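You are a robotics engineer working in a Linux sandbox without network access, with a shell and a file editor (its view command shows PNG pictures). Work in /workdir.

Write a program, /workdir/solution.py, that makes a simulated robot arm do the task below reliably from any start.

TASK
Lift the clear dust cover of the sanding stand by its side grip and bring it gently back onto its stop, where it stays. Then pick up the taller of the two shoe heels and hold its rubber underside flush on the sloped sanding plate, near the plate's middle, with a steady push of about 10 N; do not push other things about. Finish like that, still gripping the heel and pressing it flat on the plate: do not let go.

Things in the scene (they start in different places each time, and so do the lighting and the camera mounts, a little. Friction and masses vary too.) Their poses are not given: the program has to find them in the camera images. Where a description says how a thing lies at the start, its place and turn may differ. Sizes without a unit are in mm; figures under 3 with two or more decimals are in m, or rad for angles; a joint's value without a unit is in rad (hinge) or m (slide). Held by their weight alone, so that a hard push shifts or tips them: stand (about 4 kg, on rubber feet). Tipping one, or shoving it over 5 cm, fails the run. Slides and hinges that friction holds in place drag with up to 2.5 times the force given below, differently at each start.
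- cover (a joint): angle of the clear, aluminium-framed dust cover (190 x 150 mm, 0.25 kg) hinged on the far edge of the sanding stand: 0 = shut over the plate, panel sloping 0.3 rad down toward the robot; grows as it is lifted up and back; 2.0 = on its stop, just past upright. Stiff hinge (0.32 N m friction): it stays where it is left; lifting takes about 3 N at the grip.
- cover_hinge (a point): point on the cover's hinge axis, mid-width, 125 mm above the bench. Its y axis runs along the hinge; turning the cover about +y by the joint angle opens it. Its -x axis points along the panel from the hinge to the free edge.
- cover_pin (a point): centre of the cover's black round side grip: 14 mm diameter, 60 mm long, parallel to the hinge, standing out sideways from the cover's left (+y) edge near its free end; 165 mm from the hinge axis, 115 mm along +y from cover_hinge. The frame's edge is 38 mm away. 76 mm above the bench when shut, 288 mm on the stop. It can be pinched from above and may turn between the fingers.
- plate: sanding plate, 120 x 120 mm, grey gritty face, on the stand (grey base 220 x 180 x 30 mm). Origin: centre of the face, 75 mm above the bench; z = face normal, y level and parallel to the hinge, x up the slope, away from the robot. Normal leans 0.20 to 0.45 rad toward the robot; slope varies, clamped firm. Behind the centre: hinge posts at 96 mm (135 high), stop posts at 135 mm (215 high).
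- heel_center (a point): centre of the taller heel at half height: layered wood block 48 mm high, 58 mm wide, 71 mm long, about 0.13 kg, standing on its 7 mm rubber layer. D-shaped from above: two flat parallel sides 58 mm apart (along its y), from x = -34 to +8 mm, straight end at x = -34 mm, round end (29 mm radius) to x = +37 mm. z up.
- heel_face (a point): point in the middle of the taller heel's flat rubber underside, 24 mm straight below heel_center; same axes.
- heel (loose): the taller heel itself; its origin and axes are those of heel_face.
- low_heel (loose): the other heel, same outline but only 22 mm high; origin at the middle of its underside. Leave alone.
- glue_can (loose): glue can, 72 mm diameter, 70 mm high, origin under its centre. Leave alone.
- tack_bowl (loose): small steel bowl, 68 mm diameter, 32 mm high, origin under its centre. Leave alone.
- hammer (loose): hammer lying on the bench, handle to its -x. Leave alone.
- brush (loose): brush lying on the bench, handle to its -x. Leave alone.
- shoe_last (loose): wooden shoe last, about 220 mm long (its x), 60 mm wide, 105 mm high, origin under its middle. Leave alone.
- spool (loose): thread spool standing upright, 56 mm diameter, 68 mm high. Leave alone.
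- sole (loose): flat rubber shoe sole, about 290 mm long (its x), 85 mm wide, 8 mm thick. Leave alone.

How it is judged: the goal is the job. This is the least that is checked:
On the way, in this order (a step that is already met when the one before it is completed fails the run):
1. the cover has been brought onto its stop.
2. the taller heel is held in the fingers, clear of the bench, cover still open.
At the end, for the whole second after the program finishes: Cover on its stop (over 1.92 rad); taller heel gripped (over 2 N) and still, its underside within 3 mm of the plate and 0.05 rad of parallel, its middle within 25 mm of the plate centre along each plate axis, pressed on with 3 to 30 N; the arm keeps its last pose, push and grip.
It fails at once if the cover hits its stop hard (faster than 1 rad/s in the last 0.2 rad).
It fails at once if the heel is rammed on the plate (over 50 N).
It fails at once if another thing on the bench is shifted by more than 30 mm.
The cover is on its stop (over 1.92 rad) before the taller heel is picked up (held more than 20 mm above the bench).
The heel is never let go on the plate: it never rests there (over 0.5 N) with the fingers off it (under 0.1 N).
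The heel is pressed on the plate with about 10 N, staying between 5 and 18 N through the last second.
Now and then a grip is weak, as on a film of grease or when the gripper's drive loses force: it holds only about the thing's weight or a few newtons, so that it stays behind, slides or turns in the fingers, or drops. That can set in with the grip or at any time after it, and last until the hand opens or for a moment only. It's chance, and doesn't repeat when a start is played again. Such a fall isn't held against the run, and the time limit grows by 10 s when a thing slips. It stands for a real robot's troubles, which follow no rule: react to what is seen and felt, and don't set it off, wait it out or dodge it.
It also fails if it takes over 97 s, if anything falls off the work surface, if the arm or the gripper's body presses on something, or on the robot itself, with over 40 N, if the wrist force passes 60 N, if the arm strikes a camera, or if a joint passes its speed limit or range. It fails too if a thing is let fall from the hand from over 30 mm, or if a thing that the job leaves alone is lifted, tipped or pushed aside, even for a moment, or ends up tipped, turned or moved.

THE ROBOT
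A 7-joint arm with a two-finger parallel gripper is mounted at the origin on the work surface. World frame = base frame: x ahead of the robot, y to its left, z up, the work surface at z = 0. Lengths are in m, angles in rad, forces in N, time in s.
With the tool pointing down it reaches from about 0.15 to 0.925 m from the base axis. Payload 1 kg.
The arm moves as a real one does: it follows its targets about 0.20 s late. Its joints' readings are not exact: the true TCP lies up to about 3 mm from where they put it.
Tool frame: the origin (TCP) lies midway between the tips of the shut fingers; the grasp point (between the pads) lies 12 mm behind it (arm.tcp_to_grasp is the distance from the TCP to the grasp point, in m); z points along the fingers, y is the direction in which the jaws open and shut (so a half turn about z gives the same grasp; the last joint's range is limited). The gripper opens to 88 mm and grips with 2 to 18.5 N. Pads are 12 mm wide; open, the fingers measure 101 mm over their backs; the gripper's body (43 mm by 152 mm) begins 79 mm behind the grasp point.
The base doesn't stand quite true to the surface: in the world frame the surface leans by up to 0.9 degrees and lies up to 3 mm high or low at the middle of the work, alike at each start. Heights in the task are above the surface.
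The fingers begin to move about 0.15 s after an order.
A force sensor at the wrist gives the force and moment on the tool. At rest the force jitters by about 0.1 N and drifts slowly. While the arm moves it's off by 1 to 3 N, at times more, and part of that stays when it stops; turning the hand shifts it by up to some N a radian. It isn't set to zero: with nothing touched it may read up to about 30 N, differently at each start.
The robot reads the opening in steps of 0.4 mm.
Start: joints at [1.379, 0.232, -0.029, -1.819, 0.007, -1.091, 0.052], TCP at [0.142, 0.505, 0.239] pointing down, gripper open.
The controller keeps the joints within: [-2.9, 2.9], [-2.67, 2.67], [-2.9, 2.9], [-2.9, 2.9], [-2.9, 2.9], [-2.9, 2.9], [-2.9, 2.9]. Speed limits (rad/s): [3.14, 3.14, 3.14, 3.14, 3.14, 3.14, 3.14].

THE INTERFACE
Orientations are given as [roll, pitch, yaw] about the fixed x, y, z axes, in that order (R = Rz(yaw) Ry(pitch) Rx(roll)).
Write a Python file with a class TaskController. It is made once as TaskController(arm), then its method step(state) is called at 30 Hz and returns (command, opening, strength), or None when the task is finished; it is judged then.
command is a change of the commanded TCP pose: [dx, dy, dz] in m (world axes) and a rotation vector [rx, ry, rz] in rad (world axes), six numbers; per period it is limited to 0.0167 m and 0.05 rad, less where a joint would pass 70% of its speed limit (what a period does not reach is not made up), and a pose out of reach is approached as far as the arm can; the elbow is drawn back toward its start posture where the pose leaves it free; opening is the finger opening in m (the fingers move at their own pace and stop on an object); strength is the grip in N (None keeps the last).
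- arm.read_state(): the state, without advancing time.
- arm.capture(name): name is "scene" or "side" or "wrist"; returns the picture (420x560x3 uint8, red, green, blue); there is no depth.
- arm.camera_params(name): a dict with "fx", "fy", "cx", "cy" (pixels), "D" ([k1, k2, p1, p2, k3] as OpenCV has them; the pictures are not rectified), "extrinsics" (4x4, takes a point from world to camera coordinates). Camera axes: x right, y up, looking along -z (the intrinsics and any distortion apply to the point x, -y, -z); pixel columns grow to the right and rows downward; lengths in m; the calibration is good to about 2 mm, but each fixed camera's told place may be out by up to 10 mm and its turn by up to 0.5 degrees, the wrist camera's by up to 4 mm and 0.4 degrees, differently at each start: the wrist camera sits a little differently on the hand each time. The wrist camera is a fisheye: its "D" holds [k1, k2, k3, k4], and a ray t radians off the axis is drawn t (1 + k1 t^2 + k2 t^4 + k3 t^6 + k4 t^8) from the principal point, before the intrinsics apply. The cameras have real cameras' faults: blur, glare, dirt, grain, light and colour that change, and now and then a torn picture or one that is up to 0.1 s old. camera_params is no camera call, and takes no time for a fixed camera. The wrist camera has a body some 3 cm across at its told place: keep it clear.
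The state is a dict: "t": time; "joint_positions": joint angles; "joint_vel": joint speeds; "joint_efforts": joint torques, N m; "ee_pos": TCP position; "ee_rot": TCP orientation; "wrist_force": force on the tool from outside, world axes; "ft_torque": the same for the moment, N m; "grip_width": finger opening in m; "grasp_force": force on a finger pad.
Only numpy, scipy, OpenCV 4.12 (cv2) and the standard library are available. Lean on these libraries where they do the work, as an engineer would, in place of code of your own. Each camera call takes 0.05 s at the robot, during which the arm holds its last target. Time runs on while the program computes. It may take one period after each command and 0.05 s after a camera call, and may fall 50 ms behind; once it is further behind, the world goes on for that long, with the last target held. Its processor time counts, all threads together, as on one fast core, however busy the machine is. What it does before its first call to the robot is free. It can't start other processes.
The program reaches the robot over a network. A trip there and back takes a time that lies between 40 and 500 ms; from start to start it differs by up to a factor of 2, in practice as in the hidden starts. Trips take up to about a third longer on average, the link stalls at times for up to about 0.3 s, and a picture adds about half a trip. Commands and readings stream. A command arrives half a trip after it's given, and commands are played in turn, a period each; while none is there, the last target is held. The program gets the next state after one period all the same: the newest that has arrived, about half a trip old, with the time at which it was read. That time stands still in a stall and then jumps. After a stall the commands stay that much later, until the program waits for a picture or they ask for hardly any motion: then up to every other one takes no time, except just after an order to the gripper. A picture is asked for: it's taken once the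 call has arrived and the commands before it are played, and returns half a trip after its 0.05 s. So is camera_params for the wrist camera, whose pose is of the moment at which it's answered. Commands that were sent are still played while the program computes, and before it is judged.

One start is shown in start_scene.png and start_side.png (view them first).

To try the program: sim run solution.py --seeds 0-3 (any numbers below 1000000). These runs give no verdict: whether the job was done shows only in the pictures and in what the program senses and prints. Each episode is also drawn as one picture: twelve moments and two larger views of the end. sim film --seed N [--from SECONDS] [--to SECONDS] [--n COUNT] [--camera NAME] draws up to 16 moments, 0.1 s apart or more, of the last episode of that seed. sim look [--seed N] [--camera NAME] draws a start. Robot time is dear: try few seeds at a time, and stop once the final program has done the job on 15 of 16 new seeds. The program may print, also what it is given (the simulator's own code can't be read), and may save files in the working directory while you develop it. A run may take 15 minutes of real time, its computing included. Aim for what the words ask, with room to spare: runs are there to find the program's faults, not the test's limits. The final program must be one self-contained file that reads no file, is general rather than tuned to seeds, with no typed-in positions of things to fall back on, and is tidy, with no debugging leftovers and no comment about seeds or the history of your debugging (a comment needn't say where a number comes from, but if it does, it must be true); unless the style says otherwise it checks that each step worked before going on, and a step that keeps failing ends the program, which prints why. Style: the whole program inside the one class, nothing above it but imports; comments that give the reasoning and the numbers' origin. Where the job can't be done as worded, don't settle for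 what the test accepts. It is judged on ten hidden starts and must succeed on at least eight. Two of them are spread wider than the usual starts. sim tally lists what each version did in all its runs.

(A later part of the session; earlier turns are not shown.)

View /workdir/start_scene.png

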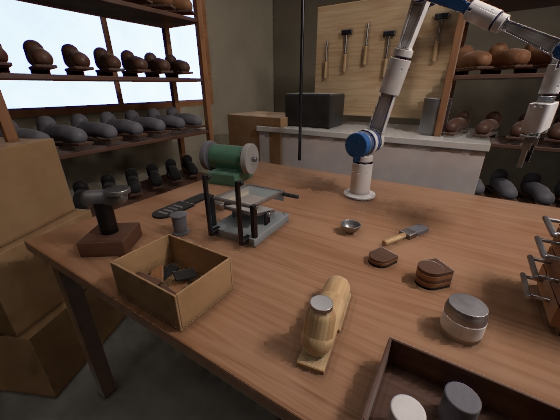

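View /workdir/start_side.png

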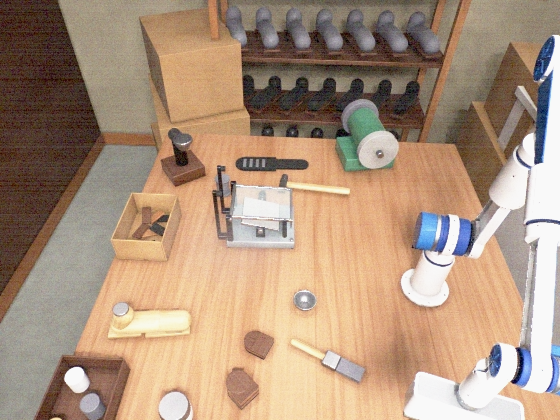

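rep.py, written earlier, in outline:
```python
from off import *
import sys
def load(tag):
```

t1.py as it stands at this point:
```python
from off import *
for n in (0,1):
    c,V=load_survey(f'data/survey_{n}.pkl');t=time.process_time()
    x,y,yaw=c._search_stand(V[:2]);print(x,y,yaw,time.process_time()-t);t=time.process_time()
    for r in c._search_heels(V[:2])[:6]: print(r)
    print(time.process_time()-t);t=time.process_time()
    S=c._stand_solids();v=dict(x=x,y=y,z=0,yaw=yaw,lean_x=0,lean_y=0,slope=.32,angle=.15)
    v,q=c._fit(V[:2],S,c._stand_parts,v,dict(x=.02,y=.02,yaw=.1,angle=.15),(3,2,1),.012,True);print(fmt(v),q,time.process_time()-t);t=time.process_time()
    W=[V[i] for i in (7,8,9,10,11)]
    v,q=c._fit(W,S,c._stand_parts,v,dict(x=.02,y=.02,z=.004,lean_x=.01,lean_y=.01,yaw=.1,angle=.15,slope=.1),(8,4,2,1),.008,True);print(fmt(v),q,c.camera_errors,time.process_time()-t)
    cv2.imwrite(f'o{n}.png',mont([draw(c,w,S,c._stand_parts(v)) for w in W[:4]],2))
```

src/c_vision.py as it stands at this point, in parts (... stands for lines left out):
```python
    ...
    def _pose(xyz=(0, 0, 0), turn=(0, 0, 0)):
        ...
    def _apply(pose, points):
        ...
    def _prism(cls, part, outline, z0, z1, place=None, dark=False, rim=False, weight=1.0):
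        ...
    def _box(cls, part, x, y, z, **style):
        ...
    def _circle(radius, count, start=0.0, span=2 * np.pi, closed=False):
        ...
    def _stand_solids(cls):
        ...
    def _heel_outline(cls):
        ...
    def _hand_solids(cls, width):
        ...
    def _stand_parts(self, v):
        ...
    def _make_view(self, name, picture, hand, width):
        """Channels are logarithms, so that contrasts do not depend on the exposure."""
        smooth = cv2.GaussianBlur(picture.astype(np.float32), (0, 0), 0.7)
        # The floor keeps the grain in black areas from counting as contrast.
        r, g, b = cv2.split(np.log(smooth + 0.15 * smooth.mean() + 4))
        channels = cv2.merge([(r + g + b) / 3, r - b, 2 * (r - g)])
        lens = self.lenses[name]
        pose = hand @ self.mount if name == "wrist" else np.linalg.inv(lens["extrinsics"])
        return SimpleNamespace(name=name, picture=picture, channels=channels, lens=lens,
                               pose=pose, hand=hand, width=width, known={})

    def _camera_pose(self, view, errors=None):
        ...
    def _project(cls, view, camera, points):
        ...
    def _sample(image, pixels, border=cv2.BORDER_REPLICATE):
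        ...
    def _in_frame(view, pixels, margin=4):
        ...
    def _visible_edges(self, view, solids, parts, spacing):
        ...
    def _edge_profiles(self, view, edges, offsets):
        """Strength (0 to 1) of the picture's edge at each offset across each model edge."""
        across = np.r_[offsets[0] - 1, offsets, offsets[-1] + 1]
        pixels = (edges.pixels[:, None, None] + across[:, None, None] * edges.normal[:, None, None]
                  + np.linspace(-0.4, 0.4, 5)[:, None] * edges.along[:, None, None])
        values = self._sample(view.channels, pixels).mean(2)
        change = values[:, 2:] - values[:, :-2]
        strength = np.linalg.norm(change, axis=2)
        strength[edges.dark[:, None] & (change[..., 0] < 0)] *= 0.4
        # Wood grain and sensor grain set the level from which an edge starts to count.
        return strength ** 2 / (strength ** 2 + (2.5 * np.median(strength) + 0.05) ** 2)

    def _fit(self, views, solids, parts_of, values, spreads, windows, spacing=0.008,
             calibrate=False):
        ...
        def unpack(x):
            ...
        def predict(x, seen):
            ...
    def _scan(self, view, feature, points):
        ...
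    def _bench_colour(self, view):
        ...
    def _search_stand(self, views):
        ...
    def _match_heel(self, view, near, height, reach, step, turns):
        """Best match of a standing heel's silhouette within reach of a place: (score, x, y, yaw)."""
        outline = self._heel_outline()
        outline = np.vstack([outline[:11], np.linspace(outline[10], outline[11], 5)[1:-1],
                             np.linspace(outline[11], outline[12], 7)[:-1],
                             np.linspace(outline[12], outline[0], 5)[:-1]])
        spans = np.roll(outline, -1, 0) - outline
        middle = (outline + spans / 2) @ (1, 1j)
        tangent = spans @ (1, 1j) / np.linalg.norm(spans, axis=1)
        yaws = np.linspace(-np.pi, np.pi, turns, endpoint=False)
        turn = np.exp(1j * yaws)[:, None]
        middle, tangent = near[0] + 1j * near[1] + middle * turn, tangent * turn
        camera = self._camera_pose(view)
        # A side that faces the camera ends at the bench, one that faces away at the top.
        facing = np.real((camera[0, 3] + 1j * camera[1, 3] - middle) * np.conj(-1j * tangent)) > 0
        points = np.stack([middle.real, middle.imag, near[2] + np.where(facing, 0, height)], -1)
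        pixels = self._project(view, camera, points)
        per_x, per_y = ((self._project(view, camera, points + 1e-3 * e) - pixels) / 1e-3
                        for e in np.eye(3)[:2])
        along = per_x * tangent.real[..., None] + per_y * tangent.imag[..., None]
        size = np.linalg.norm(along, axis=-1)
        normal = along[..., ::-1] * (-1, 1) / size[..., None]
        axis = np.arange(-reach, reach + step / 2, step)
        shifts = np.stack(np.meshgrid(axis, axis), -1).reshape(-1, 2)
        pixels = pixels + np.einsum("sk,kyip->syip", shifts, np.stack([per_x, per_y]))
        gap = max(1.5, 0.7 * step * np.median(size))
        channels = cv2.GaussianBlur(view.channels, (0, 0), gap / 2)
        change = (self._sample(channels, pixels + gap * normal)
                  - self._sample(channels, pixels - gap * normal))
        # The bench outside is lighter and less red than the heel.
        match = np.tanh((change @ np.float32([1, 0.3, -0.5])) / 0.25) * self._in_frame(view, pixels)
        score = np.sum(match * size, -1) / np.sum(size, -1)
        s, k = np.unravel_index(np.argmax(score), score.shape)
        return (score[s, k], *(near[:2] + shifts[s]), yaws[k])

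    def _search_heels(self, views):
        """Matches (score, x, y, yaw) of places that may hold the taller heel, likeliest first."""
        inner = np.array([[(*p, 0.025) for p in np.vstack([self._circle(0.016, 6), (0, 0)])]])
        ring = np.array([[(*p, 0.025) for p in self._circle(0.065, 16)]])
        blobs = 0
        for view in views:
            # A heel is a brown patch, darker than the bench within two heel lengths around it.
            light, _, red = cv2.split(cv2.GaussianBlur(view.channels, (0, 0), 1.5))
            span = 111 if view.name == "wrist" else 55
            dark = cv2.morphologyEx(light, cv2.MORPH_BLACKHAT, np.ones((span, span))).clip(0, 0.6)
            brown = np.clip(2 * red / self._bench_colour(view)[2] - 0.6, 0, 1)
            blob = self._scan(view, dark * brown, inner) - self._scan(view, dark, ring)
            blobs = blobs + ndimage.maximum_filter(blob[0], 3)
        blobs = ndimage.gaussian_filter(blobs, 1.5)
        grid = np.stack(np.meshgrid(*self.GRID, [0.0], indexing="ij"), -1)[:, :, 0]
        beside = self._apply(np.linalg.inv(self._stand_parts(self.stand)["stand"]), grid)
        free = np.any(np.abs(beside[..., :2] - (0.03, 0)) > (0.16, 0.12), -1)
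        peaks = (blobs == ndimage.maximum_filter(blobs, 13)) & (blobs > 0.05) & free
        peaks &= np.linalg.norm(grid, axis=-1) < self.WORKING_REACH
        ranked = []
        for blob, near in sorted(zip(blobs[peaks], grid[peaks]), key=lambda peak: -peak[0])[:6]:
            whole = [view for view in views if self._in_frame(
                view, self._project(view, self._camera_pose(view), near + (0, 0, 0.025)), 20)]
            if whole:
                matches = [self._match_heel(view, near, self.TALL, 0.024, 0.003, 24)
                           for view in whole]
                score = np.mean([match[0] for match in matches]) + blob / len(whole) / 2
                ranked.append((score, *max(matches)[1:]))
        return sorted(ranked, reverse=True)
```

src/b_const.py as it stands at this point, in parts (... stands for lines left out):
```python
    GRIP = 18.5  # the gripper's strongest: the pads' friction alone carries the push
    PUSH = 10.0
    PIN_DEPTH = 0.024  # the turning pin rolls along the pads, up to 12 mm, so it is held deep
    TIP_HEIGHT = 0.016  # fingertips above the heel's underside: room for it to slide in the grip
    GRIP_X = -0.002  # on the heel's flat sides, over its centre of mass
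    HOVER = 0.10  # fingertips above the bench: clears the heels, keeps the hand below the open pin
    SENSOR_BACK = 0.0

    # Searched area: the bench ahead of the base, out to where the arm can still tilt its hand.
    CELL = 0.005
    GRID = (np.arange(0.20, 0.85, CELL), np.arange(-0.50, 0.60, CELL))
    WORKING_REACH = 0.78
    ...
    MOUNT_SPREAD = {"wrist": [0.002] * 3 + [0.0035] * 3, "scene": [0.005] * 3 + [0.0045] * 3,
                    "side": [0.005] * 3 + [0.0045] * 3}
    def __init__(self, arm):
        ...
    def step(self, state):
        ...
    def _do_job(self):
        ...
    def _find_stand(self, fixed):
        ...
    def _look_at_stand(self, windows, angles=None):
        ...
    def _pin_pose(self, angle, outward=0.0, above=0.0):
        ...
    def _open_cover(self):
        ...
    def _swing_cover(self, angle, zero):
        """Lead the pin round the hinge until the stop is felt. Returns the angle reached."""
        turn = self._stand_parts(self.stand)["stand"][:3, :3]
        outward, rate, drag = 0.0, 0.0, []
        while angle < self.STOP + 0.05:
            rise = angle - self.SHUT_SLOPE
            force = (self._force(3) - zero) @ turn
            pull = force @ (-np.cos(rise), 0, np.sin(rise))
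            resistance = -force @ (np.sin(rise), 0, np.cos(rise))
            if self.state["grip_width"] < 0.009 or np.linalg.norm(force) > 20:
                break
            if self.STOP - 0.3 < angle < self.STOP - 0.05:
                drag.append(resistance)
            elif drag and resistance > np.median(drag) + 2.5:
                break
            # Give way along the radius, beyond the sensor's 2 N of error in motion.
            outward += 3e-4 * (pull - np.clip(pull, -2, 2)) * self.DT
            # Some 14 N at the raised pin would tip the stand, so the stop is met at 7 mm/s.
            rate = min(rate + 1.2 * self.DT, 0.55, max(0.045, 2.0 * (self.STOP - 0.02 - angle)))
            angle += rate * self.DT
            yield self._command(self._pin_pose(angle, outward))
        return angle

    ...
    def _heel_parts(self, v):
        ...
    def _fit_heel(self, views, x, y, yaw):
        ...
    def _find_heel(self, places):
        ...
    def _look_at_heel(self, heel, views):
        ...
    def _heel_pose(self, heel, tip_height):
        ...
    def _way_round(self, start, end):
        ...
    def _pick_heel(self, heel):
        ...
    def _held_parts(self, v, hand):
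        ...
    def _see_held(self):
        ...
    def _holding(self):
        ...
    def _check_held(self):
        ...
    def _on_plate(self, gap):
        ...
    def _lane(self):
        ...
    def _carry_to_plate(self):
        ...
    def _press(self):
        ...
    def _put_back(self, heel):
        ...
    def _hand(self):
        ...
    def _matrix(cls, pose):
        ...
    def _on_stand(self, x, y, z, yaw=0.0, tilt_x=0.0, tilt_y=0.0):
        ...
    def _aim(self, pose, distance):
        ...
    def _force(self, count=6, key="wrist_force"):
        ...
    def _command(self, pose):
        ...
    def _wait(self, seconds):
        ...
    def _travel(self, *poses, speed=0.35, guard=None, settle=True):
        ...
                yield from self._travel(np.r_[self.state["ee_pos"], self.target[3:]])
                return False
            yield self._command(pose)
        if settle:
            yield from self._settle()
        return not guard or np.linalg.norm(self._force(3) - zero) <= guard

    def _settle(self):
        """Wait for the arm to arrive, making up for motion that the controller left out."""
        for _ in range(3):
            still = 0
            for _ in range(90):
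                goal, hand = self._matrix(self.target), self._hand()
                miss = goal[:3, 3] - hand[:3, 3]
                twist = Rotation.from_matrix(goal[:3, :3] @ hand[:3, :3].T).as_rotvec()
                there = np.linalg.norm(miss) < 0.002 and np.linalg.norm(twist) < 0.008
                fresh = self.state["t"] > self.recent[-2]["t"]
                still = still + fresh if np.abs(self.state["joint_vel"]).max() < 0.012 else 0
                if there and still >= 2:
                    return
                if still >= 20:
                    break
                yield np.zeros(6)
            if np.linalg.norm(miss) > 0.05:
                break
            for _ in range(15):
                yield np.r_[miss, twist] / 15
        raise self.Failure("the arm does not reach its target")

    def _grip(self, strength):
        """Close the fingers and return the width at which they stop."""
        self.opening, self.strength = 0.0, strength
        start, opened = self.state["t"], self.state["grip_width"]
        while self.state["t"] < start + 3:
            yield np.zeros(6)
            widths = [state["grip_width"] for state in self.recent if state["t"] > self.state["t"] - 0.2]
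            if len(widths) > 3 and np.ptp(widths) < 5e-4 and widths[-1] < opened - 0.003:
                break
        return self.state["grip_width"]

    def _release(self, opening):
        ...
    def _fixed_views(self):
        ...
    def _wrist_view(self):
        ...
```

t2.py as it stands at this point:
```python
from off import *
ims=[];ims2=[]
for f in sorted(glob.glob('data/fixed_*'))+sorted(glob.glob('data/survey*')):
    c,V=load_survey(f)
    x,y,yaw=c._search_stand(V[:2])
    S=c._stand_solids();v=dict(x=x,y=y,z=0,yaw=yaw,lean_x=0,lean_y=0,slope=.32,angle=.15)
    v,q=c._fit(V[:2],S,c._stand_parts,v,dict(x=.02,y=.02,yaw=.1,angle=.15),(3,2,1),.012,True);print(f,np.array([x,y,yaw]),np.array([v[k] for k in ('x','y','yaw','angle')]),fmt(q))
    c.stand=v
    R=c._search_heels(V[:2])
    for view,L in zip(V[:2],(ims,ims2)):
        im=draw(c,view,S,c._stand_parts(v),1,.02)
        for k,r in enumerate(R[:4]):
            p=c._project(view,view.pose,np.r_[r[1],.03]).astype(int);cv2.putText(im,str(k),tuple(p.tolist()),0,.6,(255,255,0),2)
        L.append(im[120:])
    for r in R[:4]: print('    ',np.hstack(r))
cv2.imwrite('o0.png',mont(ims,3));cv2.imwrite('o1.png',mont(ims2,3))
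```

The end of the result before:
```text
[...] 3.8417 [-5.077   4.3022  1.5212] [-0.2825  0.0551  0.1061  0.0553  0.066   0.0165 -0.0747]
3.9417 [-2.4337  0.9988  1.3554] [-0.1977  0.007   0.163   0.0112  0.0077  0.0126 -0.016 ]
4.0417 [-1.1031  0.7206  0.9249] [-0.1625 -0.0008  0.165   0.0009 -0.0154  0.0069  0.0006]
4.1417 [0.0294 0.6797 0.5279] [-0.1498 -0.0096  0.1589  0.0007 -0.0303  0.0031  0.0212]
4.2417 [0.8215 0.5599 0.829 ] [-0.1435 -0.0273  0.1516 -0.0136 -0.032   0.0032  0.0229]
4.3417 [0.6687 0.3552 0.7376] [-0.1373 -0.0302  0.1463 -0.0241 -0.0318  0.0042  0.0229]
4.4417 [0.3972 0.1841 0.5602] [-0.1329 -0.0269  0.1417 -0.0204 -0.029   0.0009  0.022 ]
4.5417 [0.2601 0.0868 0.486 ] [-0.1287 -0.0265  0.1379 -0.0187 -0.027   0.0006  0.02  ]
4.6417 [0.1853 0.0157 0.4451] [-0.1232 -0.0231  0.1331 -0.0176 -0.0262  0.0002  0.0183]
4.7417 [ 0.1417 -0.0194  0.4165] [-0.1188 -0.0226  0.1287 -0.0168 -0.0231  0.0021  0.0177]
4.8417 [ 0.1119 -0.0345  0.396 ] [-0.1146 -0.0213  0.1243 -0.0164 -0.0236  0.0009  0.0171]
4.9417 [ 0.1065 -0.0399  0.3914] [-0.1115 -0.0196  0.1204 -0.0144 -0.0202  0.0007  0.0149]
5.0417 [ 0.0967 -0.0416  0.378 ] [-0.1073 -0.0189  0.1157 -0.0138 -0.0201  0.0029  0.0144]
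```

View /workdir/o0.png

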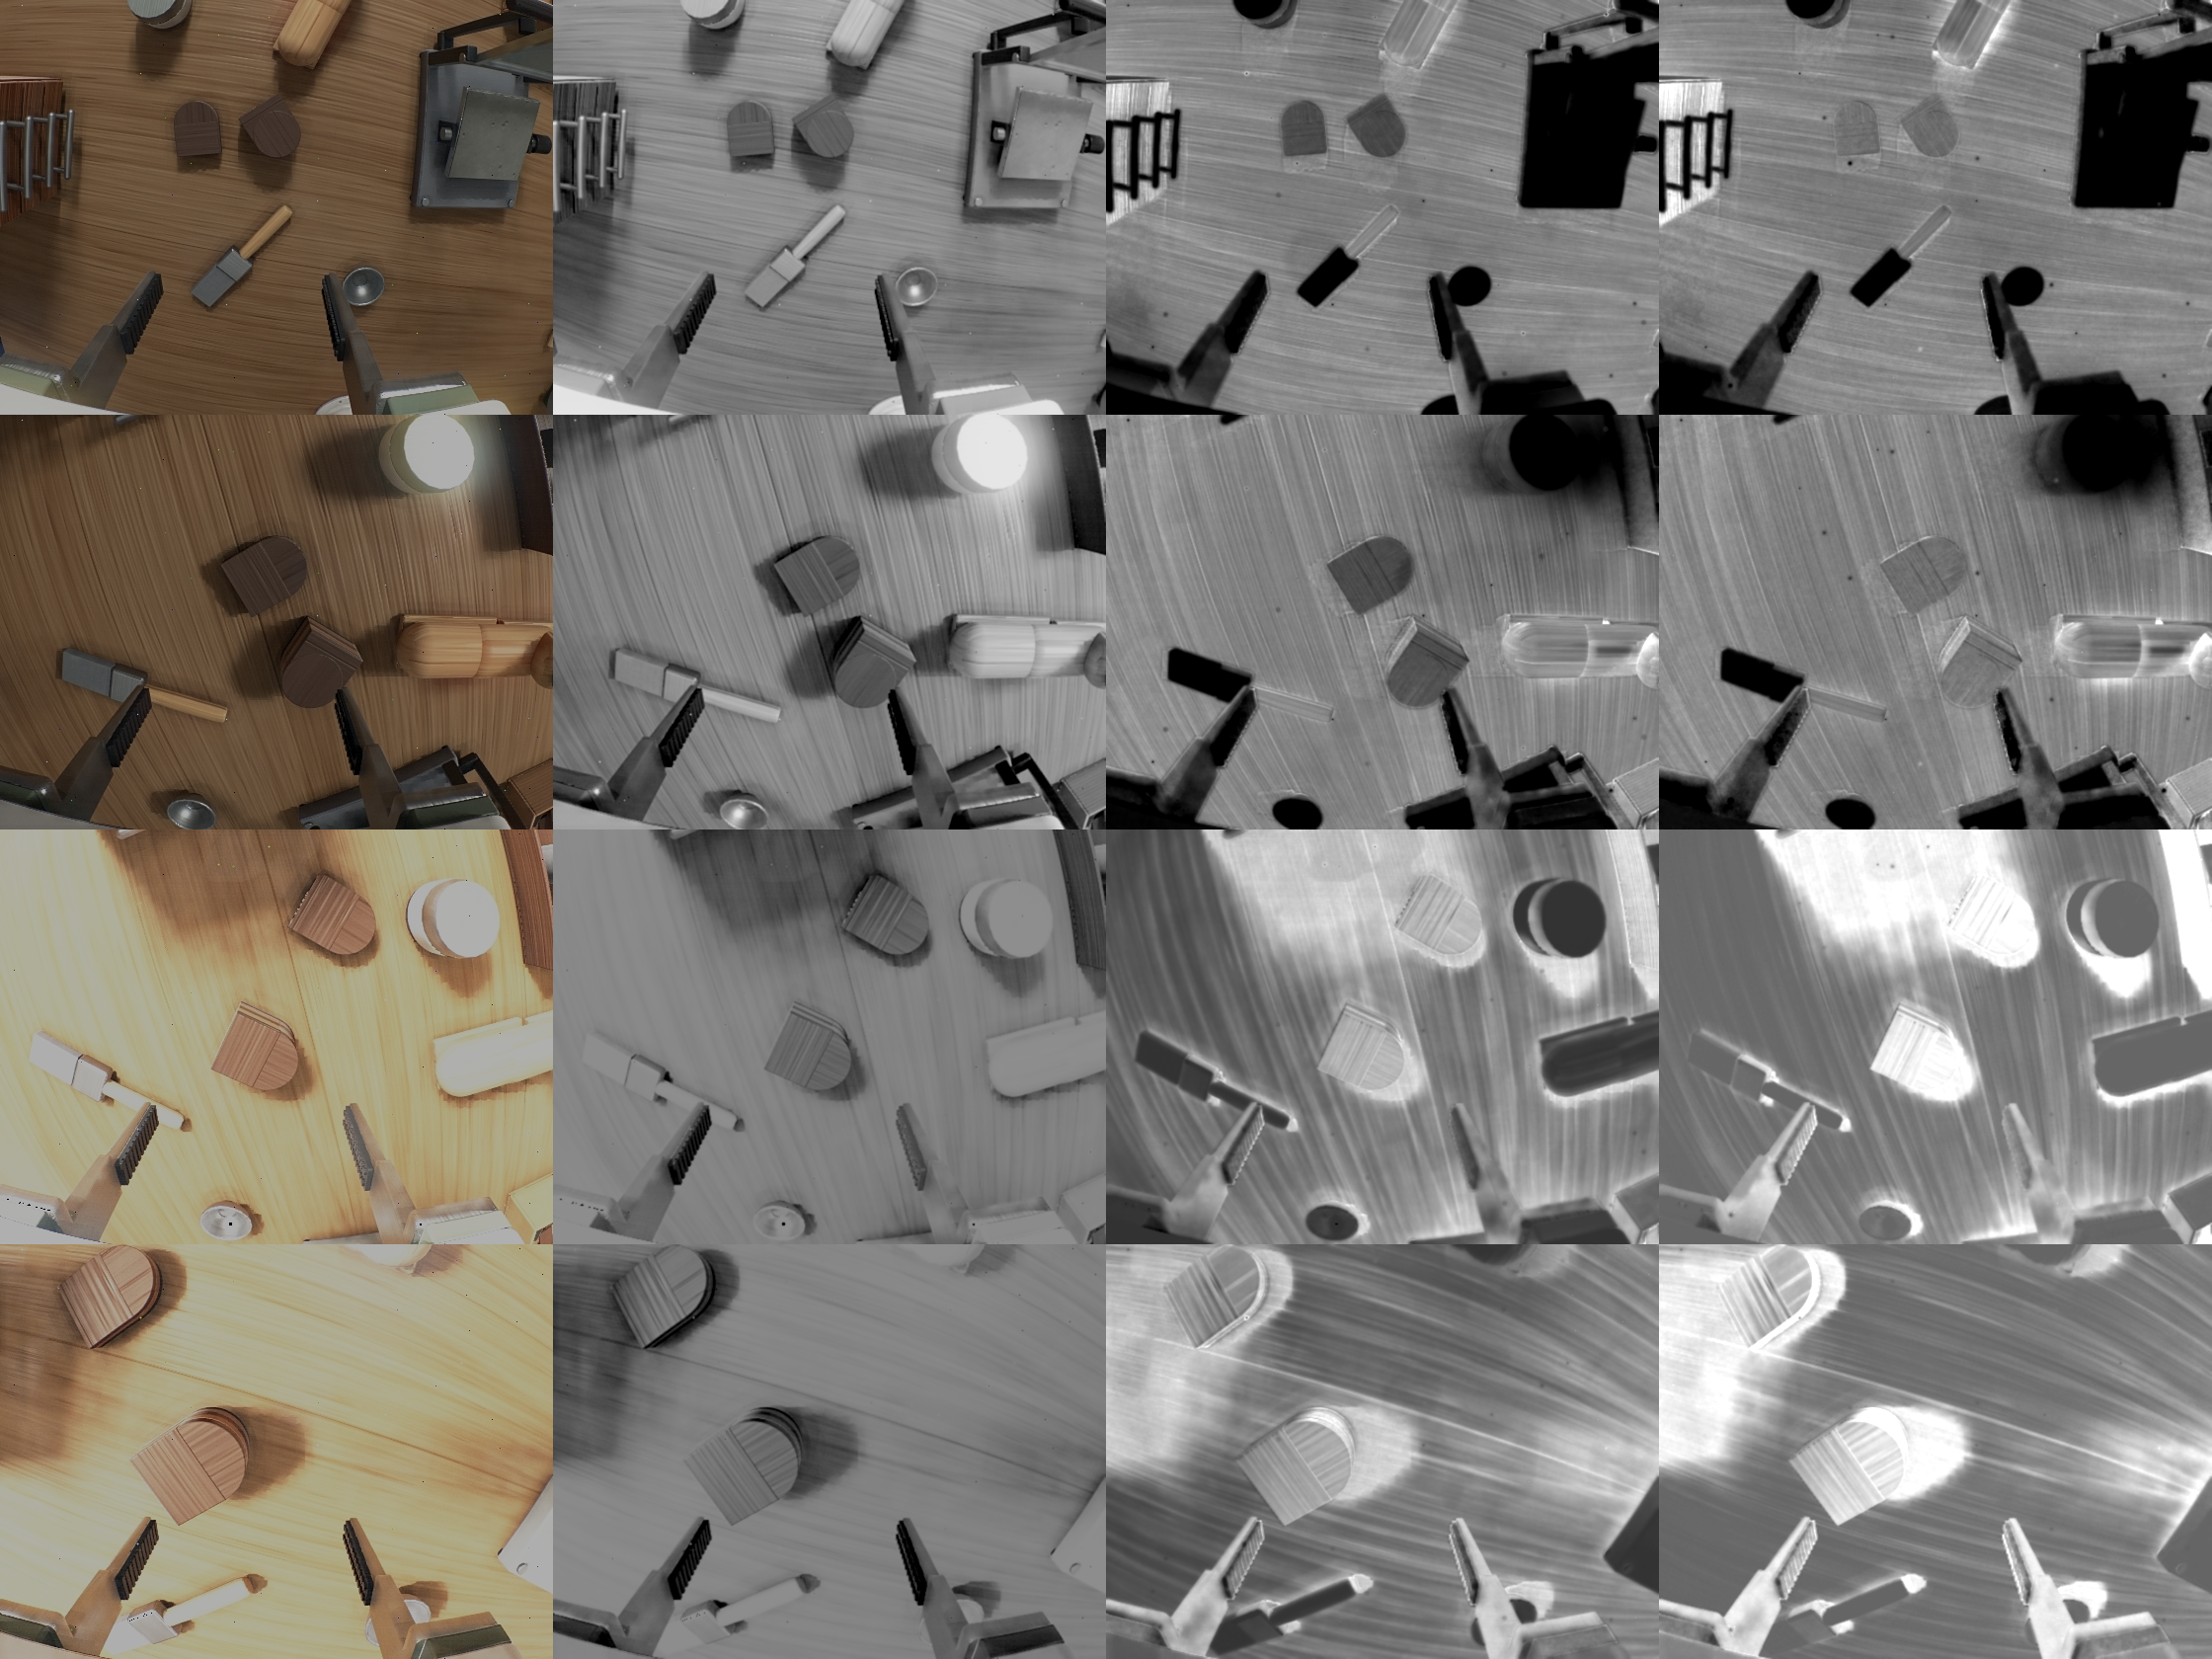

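```bash
cd /workdir; python3 - <<'E'
from rep import *
c,V,d=load('s1_0')
c0,V0=load_survey('data/survey_0.pkl');c1,V1=load_survey('data/survey_1.pkl')
L=[V[6],V0[5],V1[5],V1[6]]
for f in ['9daf40','ca3f04','aba550','d33821','3a3498','fa7b56']:
    L+=load_survey(f'data/fixed_{f}.pkl')[1][:2]
ims=[]
for v in L:
    ch=cv2.GaussianBlur(v.channels,(0,0),1);h=ch[...,1]-ch[...,2];m=np.median(h[200:])
    ims.append(np.uint8((128+700*(h-m)).clip(0,255)))
cv2.imwrite('o0.png',mont(ims,4))
E
```

View /workdir/o0.png

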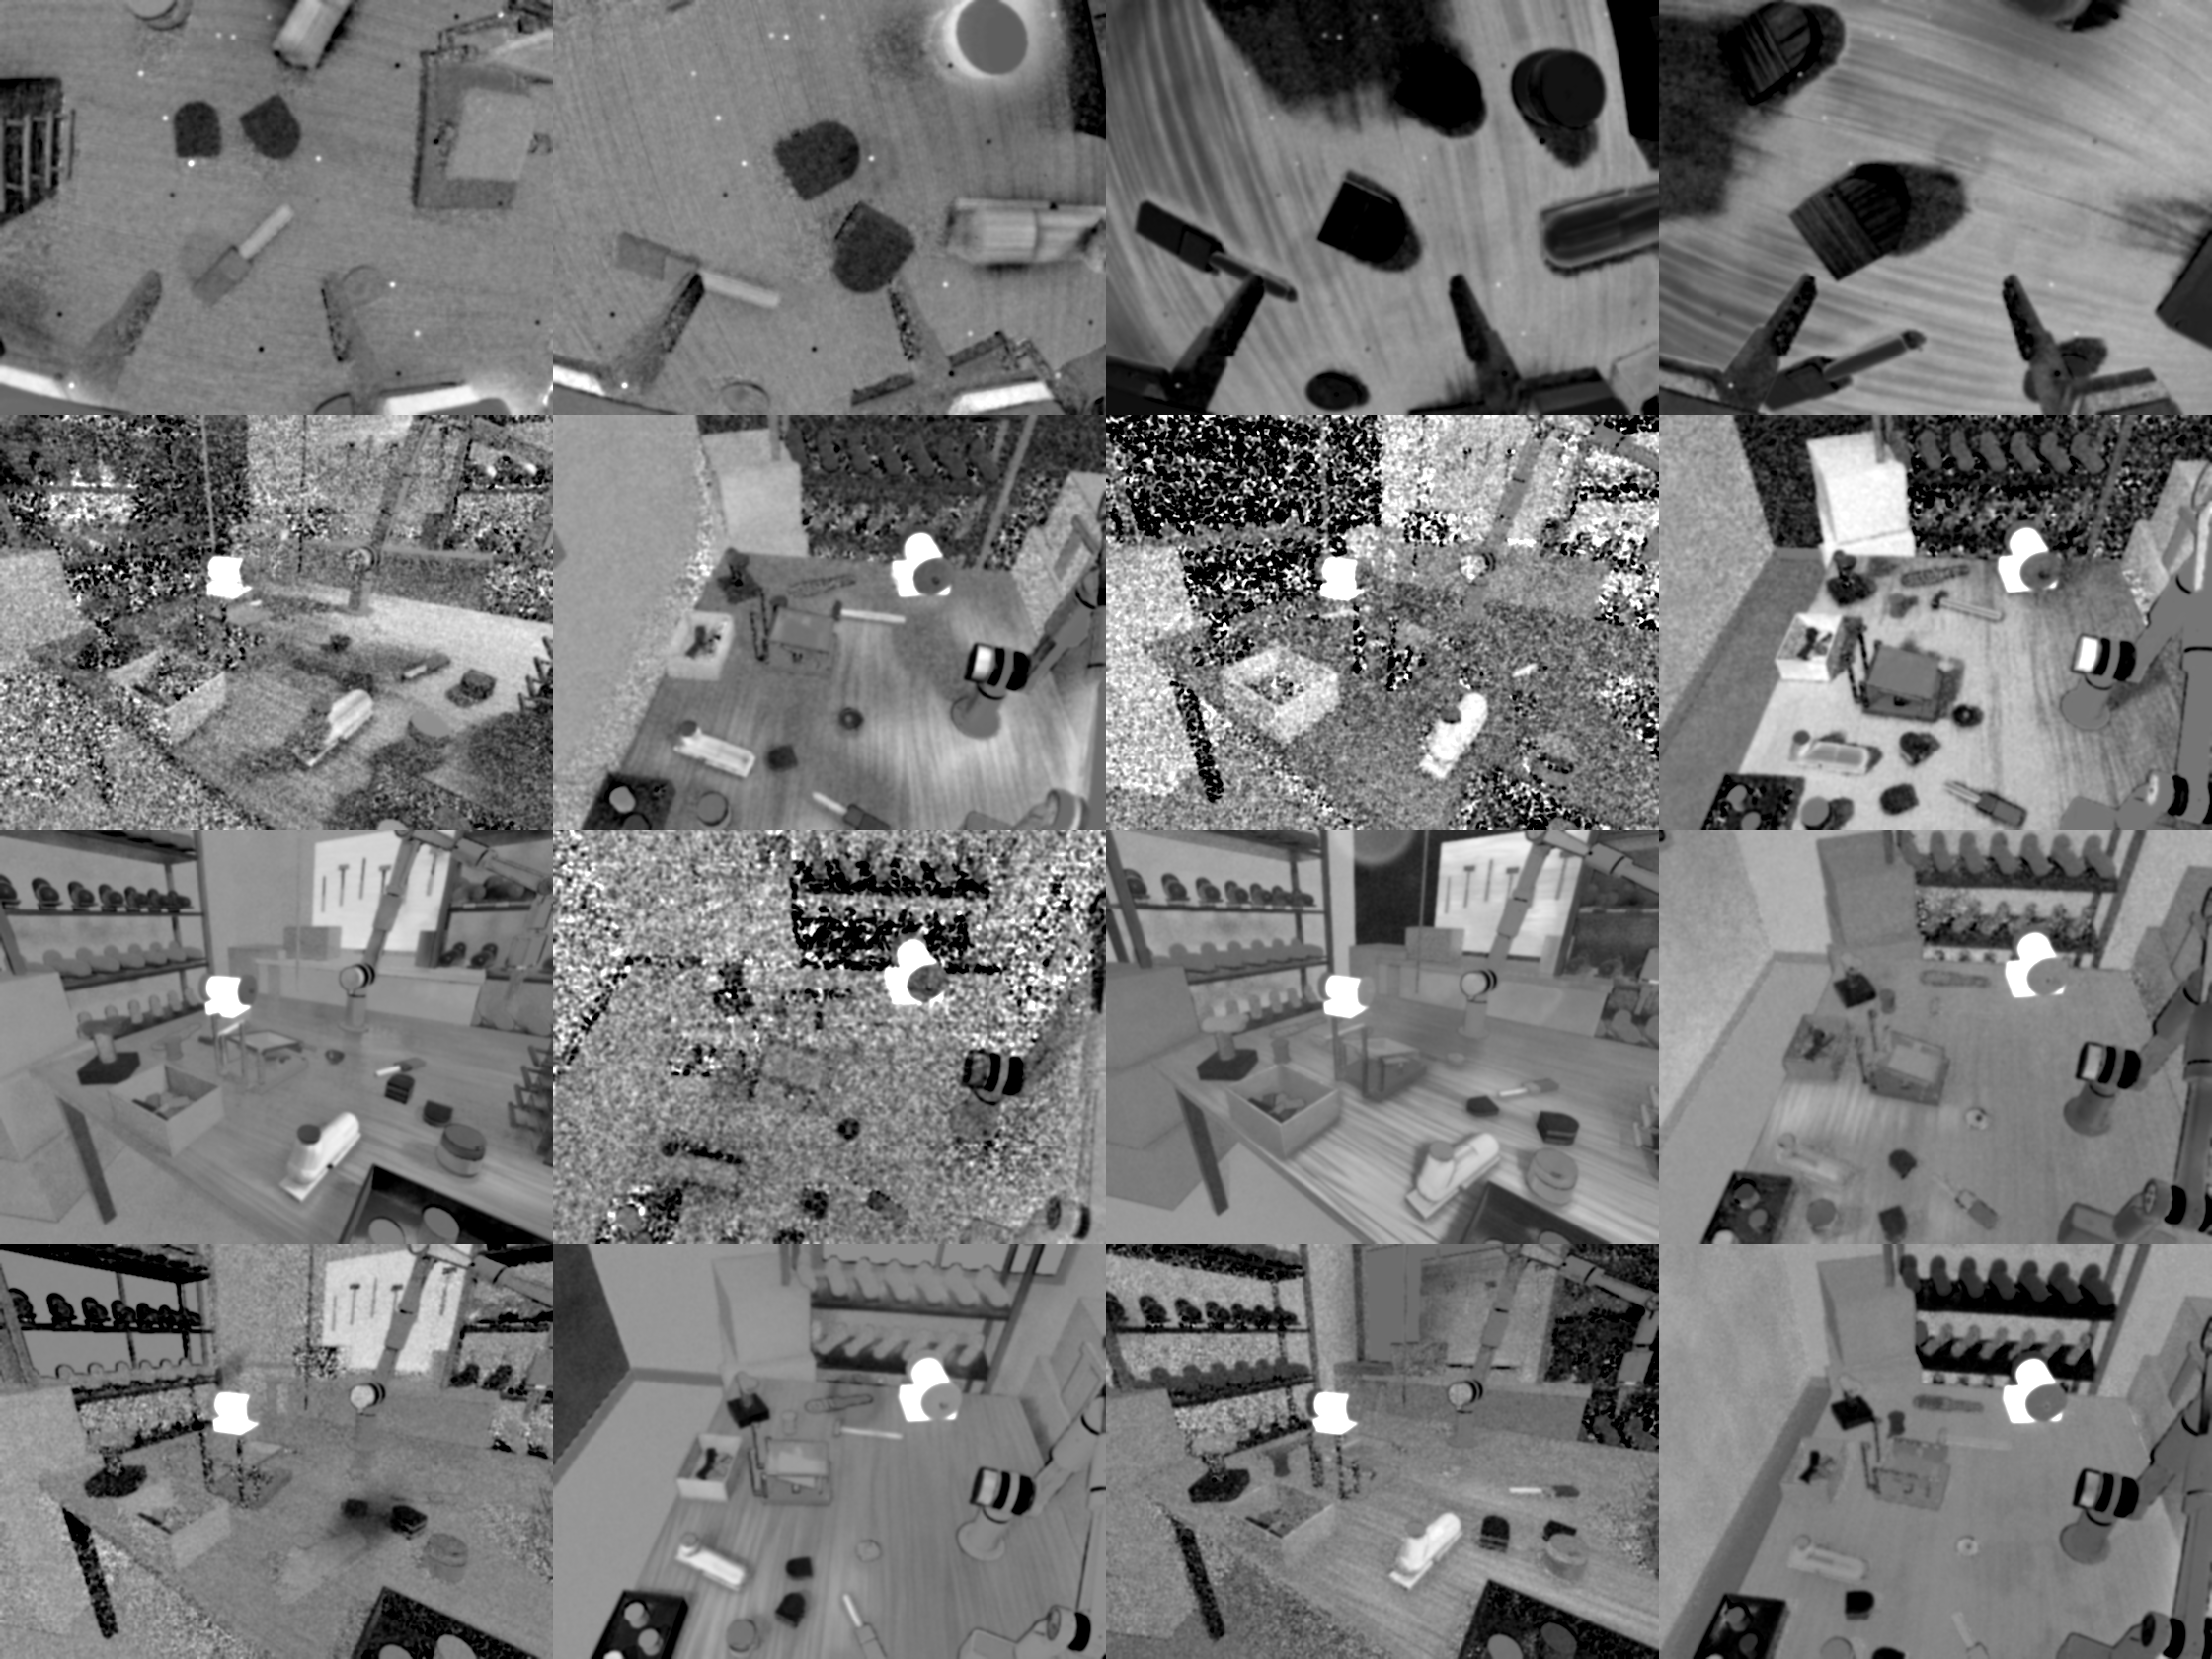

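```bash
cd /workdir; python3 - <<'E'
def sub(f,a,b):
    s=open(f).read();assert s.count(a)==1,(a,s.count(a));open(f,'w').write(s.replace(a,b))
f='src/c_vision.py'
sub(f,'''        channels = cv2.merge([(r + g + b) / 3, r - b, 2 * (r - g)])
''','''        channels = cv2.merge([(r + g + b) / 3, r - b, 2 * g - r - b])  # light, warmth, yellowness
        # Wood grain and sensor grain make up most of the small steps between nearby pixels.
        # Edges are measured against them, which trusts colour only where it is clean.
        steps = np.vstack([(channels[3::4, :-3:4] - channels[:-3:4, :-3:4]).reshape(-1, 3),
                           (channels[:-3:4, 3::4] - channels[:-3:4, :-3:4]).reshape(-1, 3)])
        size = np.linalg.norm(steps, axis=1)
        grain = np.cov(steps[size <= np.quantile(size, 0.8)].T) + np.diag([0.02, 0.01, 0.005]) ** 2
        whitening = np.linalg.cholesky(np.linalg.inv(grain)).astype(np.float32)
''')
sub(f,'''channels=channels, lens=lens,
                               pose=pose, hand=hand, width=width, known={})''','''channels=channels, lens=lens,
                               grain=np.sqrt(np.diag(grain)), whitening=whitening,
                               pose=pose, hand=hand, width=width, known={})''')
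sub(f,'''        strength = np.linalg.norm(change, axis=2)
''','''        strength = np.linalg.norm(change @ view.whitening, axis=2)
''')
sub(f,'''        # Wood grain and sensor grain set the level from which an edge starts to count.
        return strength ** 2 / (strength ** 2 + (2.5 * np.median(strength) + 0.05) ** 2)''','''        return strength ** 3 / (strength ** 3 + 3.5 ** 3)  # half-way at 3.5 times the grain''')
sub(f,'''        # The bench outside is lighter and less red than the heel.
        match = np.tanh((change @ np.float32([1, 0.3, -0.5])) / 0.25) * self._in_frame(view, pixels)
''','''        # The bench outside is yellower than the heel, and lighter unless it lies in shadow.
        match = (np.tanh(change[..., 2] / (0.02 + view.grain[2])) + 0.5 * np.tanh(change[..., 0] / 0.2)
                 + np.tanh(np.linalg.norm(change @ view.whitening, axis=-1) / 5)) / 2.5
        match *= self._in_frame(view, pixels)
''')
sub(f,'''            light, _, red = cv2.split(cv2.GaussianBlur(view.channels, (0, 0), 1.5))
            span = 111 if view.name == "wrist" else 55
            dark = cv2.morphologyEx(light, cv2.MORPH_BLACKHAT, np.ones((span, span))).clip(0, 0.6)
            brown = np.clip(2 * red / self._bench_colour(view)[2] - 0.6, 0, 1)
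            blob = self._scan(view, dark * brown, inner) - self._scan(view, dark, ring)
''','''            smooth = cv2.GaussianBlur(view.channels, (0, 0), 2)
            span = 111 if view.name == "wrist" else 55
            lack = cv2.morphologyEx(smooth, cv2.MORPH_BLACKHAT, np.ones((span, span)))
            brown = (np.clip(lack[..., 0] / 0.4, 0, 1) * np.clip(lack[..., 2] / 0.1, 0, 1)
                     * np.clip(2 * smooth[..., 1] / self._bench_colour(view)[1] - 0.4, 0, 1))
            blob = self._scan(view, brown, inner) - self._scan(view, brown, ring)
''')
sub(f,"blob / len(whole) / 2","blob / len(whole) / 3")
f='src/b_const.py'
s=open(f).read();a=s.index('    def _settle');b=s.index('    def _grip')
s=s[:a]+'''    def _steady(self, key, tolerance, seconds):
        """Whether a reading has stayed within the tolerance for that long."""
        values = [state[key] for state in self.recent if state["t"] >= self.state["t"] - seconds]
        fresh = self.state["t"] > self.recent[-2]["t"]
        return fresh and len(values) > 2 and np.ptp(values, axis=0).max() < tolerance

    def _settle(self):
        """Wait for the arm to arrive, making up for motion that the controller left out."""
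        for _ in range(3):
            for tick in range(90):
                goal, hand = self._matrix(self.target), self._hand()
                miss = goal[:3, 3] - hand[:3, 3]
                twist = Rotation.from_matrix(goal[:3, :3] @ hand[:3, :3].T).as_rotvec()
                if np.linalg.norm(miss) < 0.003 and np.linalg.norm(twist) < 0.01:
                    if self._steady("ee_pos", 4e-4, 0.11) and self._steady("ee_rot", 7, 0.11):
                        return
                elif tick > 40 and self._steady("ee_pos", 4e-4, 0.4):
                    break
                yield np.zeros(6)
            if np.linalg.norm(miss) > 0.05:
                break
            for _ in range(15):
                yield np.r_[miss, twist] / 15
        raise self.Failure("the arm does not reach its target")

'''.replace(' and self._steady("ee_rot", 7, 0.11)','')+s[b:]
open(f,'w').write(s)
sub(f,'''            widths = [state["grip_width"] for state in self.recent if state["t"] > self.state["t"] - 0.2]
            if len(widths) > 3 and np.ptp(widths) < 5e-4 and widths[-1] < opened - 0.003:
''','''            if self.state["grip_width"] < opened - 0.003 and self._steady("grip_width", 5e-4, 0.2):
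''')
sub(f,"PIN_DEPTH = 0.024  # the turning pin rolls along the pads, up to 12 mm, so it is held deep","""# The turning pin rolls toward the fingertips, by a measured 6 mm per rad, so it is held deep.
    PIN_DEPTH, PIN_ROLL = 0.027, 0.006""")
sub(f,"outward, rate, drag = 0.0, 0.0, []","start, outward, rate, drag = angle, 0.0, 0.0, []")
sub(f,"self._pin_pose(angle, outward))","self._pin_pose(angle, outward, self.PIN_ROLL * (angle - start)))")
sub(f,"np.median(drag) + 2.5","np.median(drag[-10:]) + 2.0")
sub(f,"self.STOP - 0.3 < angle < self.STOP - 0.05","angle < self.STOP - 0.02")
sub(f,"max(0.045, 2.0 * (self.STOP - 0.02 - angle))","max(0.027, 2.0 * (self.STOP - 0.005 - angle))")
sub(f,"met at 7 mm/s","met at 4.5 mm/s")
E
cat > t3.py <<'E'
from rep import *
c,V,d=load('s1_0');c.camera_errors=d['F'][-1]['err']
c0,V0=load_survey('data/survey_0.pkl');c1,V1=load_survey('data/survey_1.pkl');c0.stand=c.stand;c1.stand=dict(c.stand,x=.549,y=-.12,yaw=-.19)
ims=[]
for cc,v in [(c,V[6]),(c,V[7]),(c,V[8]),(c0,V0[5]),(c0,V0[6]),(c1,V1[5]),(c1,V1[6])]:
    t=time.process_time();R=cc._search_heels([v]);print('t',time.process_time()-t,v.grain)
    for m in R[:3]:
        fits=[cc._fit([v],c.heel_solids,cc._heel_parts,dict(x=m[1],y=m[2],z=0,yaw=m[3],height=h),dict(x=0.01, y=0.01, z=0.002, yaw=0.2, height=0.02),(4,2,1),.005) for h in (.048,.022)]
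        print('  ',np.array(m),*[np.array([*f[0].values(),f[1].get('heel',0)]) for f in fits])
E
python3 t3.py; sed -i 's/np.r_\[r\[1\],.03\]/np.r_[r[1:3],.03]/' t2.py; python3 t2.py;  sed -i '/_search_heels/d' t1.py; python3 t1.py
```

```text
t 0.22070880699999984 [0.0379 0.0205 0.0124]
   [ 1.0122  0.535   0.254  -2.3562] [ 0.5353  0.2546 -0.     -2.3792  0.0443  0.8741] [ 0.5353  0.2546  0.0002 -2.3794  0.0429  0.8751]
   [0.9953 0.517  0.351  0.2618] [0.5147 0.3537 0.0001 0.2697 0.0227 0.7806] [0.5147 0.3538 0.0003 0.2726 0.0217 0.7822]
   [0.6658 0.409  0.574  0.2618] [0.4131 0.5818 0.     0.238  0.0379 0.465 ] [0.4033 0.5805 0.0002 0.0431 0.0047 0.473 ]
t 0.2152054259999998 [0.0383 0.0214 0.0129]
   [1.0658 0.515  0.354  0.2618] [ 0.5146  0.3548 -0.0002  0.2603  0.0213  0.8787] [0.5146 0.3548 0.0001 0.2587 0.0199 0.8802]
   [ 0.9588  0.535   0.257  -2.3562] [ 0.5354  0.2556  0.0002 -2.3735  0.0461  0.8738] [ 0.5353  0.2555  0.0004 -2.3735  0.0453  0.8742]
   [ 0.736   0.62    0.427  -3.1416] [ 0.6149  0.4259  0.0002 -3.1673  0.055   0.4379] [ 0.6113  0.4263  0.0003 -3.2535  0.0323  0.4554]
t 0.193980056 [0.038  0.0211 0.0125]
   [ 1.0701  0.537   0.255  -2.3562] [ 0.5373  0.2563  0.0005 -2.37    0.0461  0.8613] [ 0.5373  0.2563  0.0006 -2.3717  0.0459  0.864 ]
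   [0.9692 0.514  0.357  0.2618] [0.5159 0.3549 0.0001 0.2654 0.0224 0.8522] [0.5156 0.3548 0.0002 0.2588 0.0217 0.8371]
   [0.6631 0.266  0.104  2.3562] [ 0.2684  0.1028 -0.      2.3073  0.048   0.6544] [ 0.2688  0.1024 -0.      2.3007  0.022   0.6854]
t 0.2074578439999999 [0.0437 0.0224 0.0134]
   [ 1.0674  0.531   0.254  -2.3562] [ 0.5322  0.2508  0.0006 -2.387   0.0451  0.7973] [ 0.5313  0.2506  0.     -2.381   0.0069  0.5577]
   [1.0164 0.512  0.357  0.2618] [ 0.5128  0.3511 -0.      0.2583  0.0204  0.8313] [0.5128 0.3511 0.0002 0.2594 0.02   0.8302]
   [ 0.7033  0.611   0.429  -3.1416] [ 0.6099  0.4271  0.0002 -3.1875  0.0421  0.2387] [ 0.6104  0.4272  0.0002 -3.1581  0.0375  0.2421]
t 0.16709758899999994 [0.0443 0.0221 0.0128]
   [ 1.0882  0.531   0.254  -2.3562] [ 0.5326  0.255  -0.     -2.389   0.0472  0.876 ] [ 0.5326  0.255   0.0002 -2.389   0.0469  0.8759]
   [ 0.843   0.51    0.342  -3.1416] [ 0.5143  0.3411 -0.0002 -3.0159  0.0504  0.4102] [ 0.5096  0.3486 -0.0008 -3.1725  0.0023  0.3999]
   [0.4614 0.373  0.116  0.7854] [ 0.3735  0.1173 -0.      0.7861  0.048   0.008 ] [ 0.3735  0.1173 -0.      0.7857  0.022   0.0068]
t 0.12885798500000023 [0.0243 0.0194 0.0111]
   [ 0.9176  0.489   0.294  -0.7854] [ 0.4892  0.2978 -0.0003 -0.7235  0.0474  0.835 ] [ 0.4891  0.2977 -0.     -0.7233  0.0467  0.8307]
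   [ 0.8152  0.701   0.339  -1.8326] [ 0.7004  0.3411  0.0002 -1.7936  0.0441  0.2974] [ 0.704   0.3391 -0.     -1.7246  0.0275  0.2221]
   [0.6861 0.349  0.221  0.7854] [ 0.3494  0.2187 -0.      0.8319  0.0366  0.2283] [0.3494 0.2162 0.0001 0.6493 0.0014 0.3468]
t 0.1625134199999998 [0.0244 0.0195 0.0107]
   [ 0.9728  0.51    0.267  -0.7854] [ 0.5084  0.265  -0.0002 -0.7885  0.0428  0.487 ] [ 0.5078  0.265   0.0005 -0.7955  0.0408  0.4522]
   [0.8623 0.583  0.384  2.618 ] [0.5849 0.3877 0.     2.5715 0.044  0.5413] [0.5839 0.3892 0.0005 2.4803 0.0085 0.502 ]
   [0.6921 0.393  0.09   2.0944] [ 0.3896  0.0926 -0.      2.1176  0.048   0.    ] [0.3958 0.0878 0.     2.0744 0.0227 0.0377]
data/fixed_03468e.pkl [ 0.55  -0.155 -0.16 ] [ 0.5446 -0.1596 -0.1402  0.0532] cover=0.7852 stand=0.8312 plate=0.6258
     [1.0396 0.511  0.35   1.309 ]
     [ 0.7896  0.532   0.247  -2.3562]
     [ 0.6599  0.476  -0.346   2.618 ]
     [0.5593 0.646  0.391  0.2618]
data/fixed_2a889b.pkl [ 0.53 -0.27 -0.  ] [ 0.5307 -0.2764  0.0325  0.133 ] cover=0.7259 stand=0.8463 plate=0.5970
     [0.9092 0.48   0.166  0.    ]
     [0.8192 0.326  0.454  0.    ]
     [ 0.7157  0.199  -0.479  -3.1416]
     [0.6201 0.4    0.062  1.309 ]
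data/fixed_3a3498.pkl [ 0.585 -0.135  0.08 ] [ 0.5795 -0.1537  0.1148  0.2787] cover=0.6687 stand=0.8359 plate=0.6583
     [ 1.1543  0.522   0.3    -2.0944]
     [0.8563 0.516  0.177  0.    ]
     [ 0.608   0.624   0.376  -3.1416]
     [ 0.549   0.466  -0.503   1.8326]
data/fixed_45dff3.pkl [ 0.46  -0.275 -0.16 ] [ 0.4532 -0.2874 -0.1653  0.2216] cover=0.7465 stand=0.8688 plate=0.7124
     [1.1641 0.539  0.379  2.3562]
     [ 1.1495  0.446   0.188  -1.309 ]
     [ 0.5657  0.339  -0.509  -3.1416]
     [ 0.5058  0.246  -0.489   0.    ]
data/fixed_76b1c2.pkl [ 0.545 -0.09   0.08 ] [ 0.5456 -0.0941  0.1111  0.1355] cover=0.6908 stand=0.8540 plate=0.5099
     [1.0739 0.476  0.298  0.    ]
     [ 0.9678  0.528   0.195  -0.5236]
     [ 0.7051  0.295  -0.519  -2.8798]
     [ 0.5602  0.41   -0.381   0.5236]
data/fixed_9daf40.pkl [ 0.55 -0.2  -0.08] [ 0.5478 -0.1985 -0.051   0.1988] cover=0.5742 stand=0.7647 plate=0.3772
     [0.7494 0.551  0.204  0.5236]
     [0.6318 0.396  0.076  1.8326]
     [ 0.5812  0.341  -0.494  -1.5708]
     [ 0.572   0.451  -0.403  -2.3562]
data/fixed_aba550.pkl [ 0.55  -0.105 -0.16 ] [ 0.5463 -0.1073 -0.1627  0.1292] cover=0.7212 stand=0.7595 plate=0.4632
     [ 1.1375  0.543   0.387  -3.1416]
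     [0.9826 0.453  0.286  0.    ]
     [0.7255 0.661  0.401  1.309 ]
     [ 0.6208  0.481  -0.427   1.0472]
data/fixed_bffc9d.pkl [ 0.5  -0.26 -0.16] [ 0.4976 -0.2648 -0.1849  0.2833] cover=0.7588 stand=0.8661 plate=0.6404
     [ 1.1216  0.527   0.138  -2.618 ]
     [ 1.0809  0.463   0.324  -0.5236]
     [ 0.7065  0.732   0.157  -3.1416]
     [ 0.6465  0.628   0.379  -2.0944]
data/fixed_ca3f04.pkl [ 0.55 -0.02 -0.08] [ 0.547  -0.0229 -0.0805  0.1233] cover=0.5062 stand=0.7286 plate=0.2992
     [ 0.9109  0.501   0.179  -0.7854]
     [0.8156 0.519  0.323  0.5236]
     [ 0.6465  0.652   0.373  -1.5708]
     [ 0.6216  0.461  -0.444   0.2618]
data/fixed_d33821.pkl [ 0.555 -0.09  -0.08 ] [ 0.5515 -0.0923 -0.1216  0.0763] cover=0.7579 stand=0.8391 plate=0.5687
     [1.121  0.527  0.391  2.0944]
     [ 1.0033  0.53    0.226  -0.5236]
     [ 0.5689  0.641   0.391  -2.8798]
     [ 0.4482  0.356  -0.499  -3.1416]
data/fixed_fa7b56.pkl [ 0.54 -0.17 -0.08] [ 0.5358 -0.1746 -0.0954  0.2932] cover=0.8022 stand=0.8531 plate=0.6038
     [ 1.1563  0.613   0.284  -2.8798]
     [0.9057 0.544  0.421  0.5236]
     [0.4355 0.629  0.406  0.2618]
     [0.4145 0.773  0.089  2.8798]
data/fixed_fd3c41.pkl [ 0.48  -0.025 -0.16 ] [ 0.4753 -0.0341 -0.1074  0.2796] cover=0.6567 stand=0.8183 plate=0.5910
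     [ 1.0301  0.503   0.223  -0.2618]
     [0.9138 0.394  0.352  0.2618]
     [ 0.6224  0.196  -0.444  -2.8798]
     [0.5717 0.696  0.146  0.2618]
data/survey_0.pkl [ 0.585 -0.03   0.16 ] [ 0.5873 -0.0366  0.1831  0.147 ] cover=0.6465 stand=0.8161 plate=0.5679
     [ 1.1196  0.524   0.251  -2.3562]
     [0.9384 0.509  0.354  0.2618]
     [ 0.4759  0.46   -0.336  -2.8798]
data/survey_1.pkl [ 0.545 -0.12  -0.16 ] [ 0.5454 -0.1211 -0.1944  0.2879] cover=0.6172 stand=0.7798 plate=0.4761
     [ 1.0748  0.478   0.298  -0.7854]
     [0.8281 0.557  0.414  0.5236]
     [ 0.6017  0.461  -0.279   1.5708]
     [ 0.5604  0.391   0.079  -2.618 ]
0.5850000000000004 -0.029999999999999583 0.15999999999999948 0.18222123099999998
1.1369999999288893e-06
x=0.5873 y=-0.0366 z=0.0000 yaw=0.1831 lean_x=0.0000 lean_y=0.0000 slope=0.3200 angle=0.1470 {'stand': np.float64(0.8160840322771864), 'plate': np.float64(0.5678712742501332), 'cover': np.float64(0.6464758633694998)} 0.044293166000000106
x=0.5922 y=-0.0333 z=-0.0029 yaw=0.1785 lean_x=0.0007 lean_y=0.0033 slope=0.2620 angle=0.1395 {'stand': np.float64(0.553838239672128), 'plate': np.float64(0.42481984002204654), 'cover': np.float64(0.6064174052891219)} {'scene': array([ 0.0019,  0.0077,  0.0038,  0.0052,  0.0006, -0.0009]), 'side': array([-0.0003,  0.0021,  0.0002,  0.001 ,  0.    , -0.0018]), 'wrist': array([0.0034, 0.0011, 0.0013, 0.0048, 0.0024, 0.0056])} 0.24502589500000016
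0.5450000000000004 -0.11999999999999966 -0.16000000000000036 0.20160187700000032
6.489999999637064e-07
x=0.5454 y=-0.1211 z=0.0000 yaw=-0.1944 lean_x=0.0000 lean_y=0.0000 slope=0.3200 angle=0.2879 {'stand': np.float64(0.7797879482196977), 'plate': np.float64(0.47606624326163244), 'cover': np.float64(0.6172464262328923)} 0.046253718
x=0.5511 y=-0.1180 z=-0.0018 yaw=-0.1976 lean_x=-0.0026 lean_y=0.0081 slope=0.4423 angle=0.2867 {'stand': np.float64(0.5586420224063798), 'plate': np.float64(0.16256673476129874), 'cover': np.float64(0.42659697057541196)} {'scene': array([ 0.0004, -0.002 ,  0.0012, -0.0033,  0.002 , -0.0022]), 'side': array([ 0.0017,  0.0051,  0.0035,  0.0041, -0.0008, -0.0023]), 'wrist': array([-0.0005,  0.0018,  0.0005,  0.001 , -0.0002,  0.0016])} 0.18334528299999997
```

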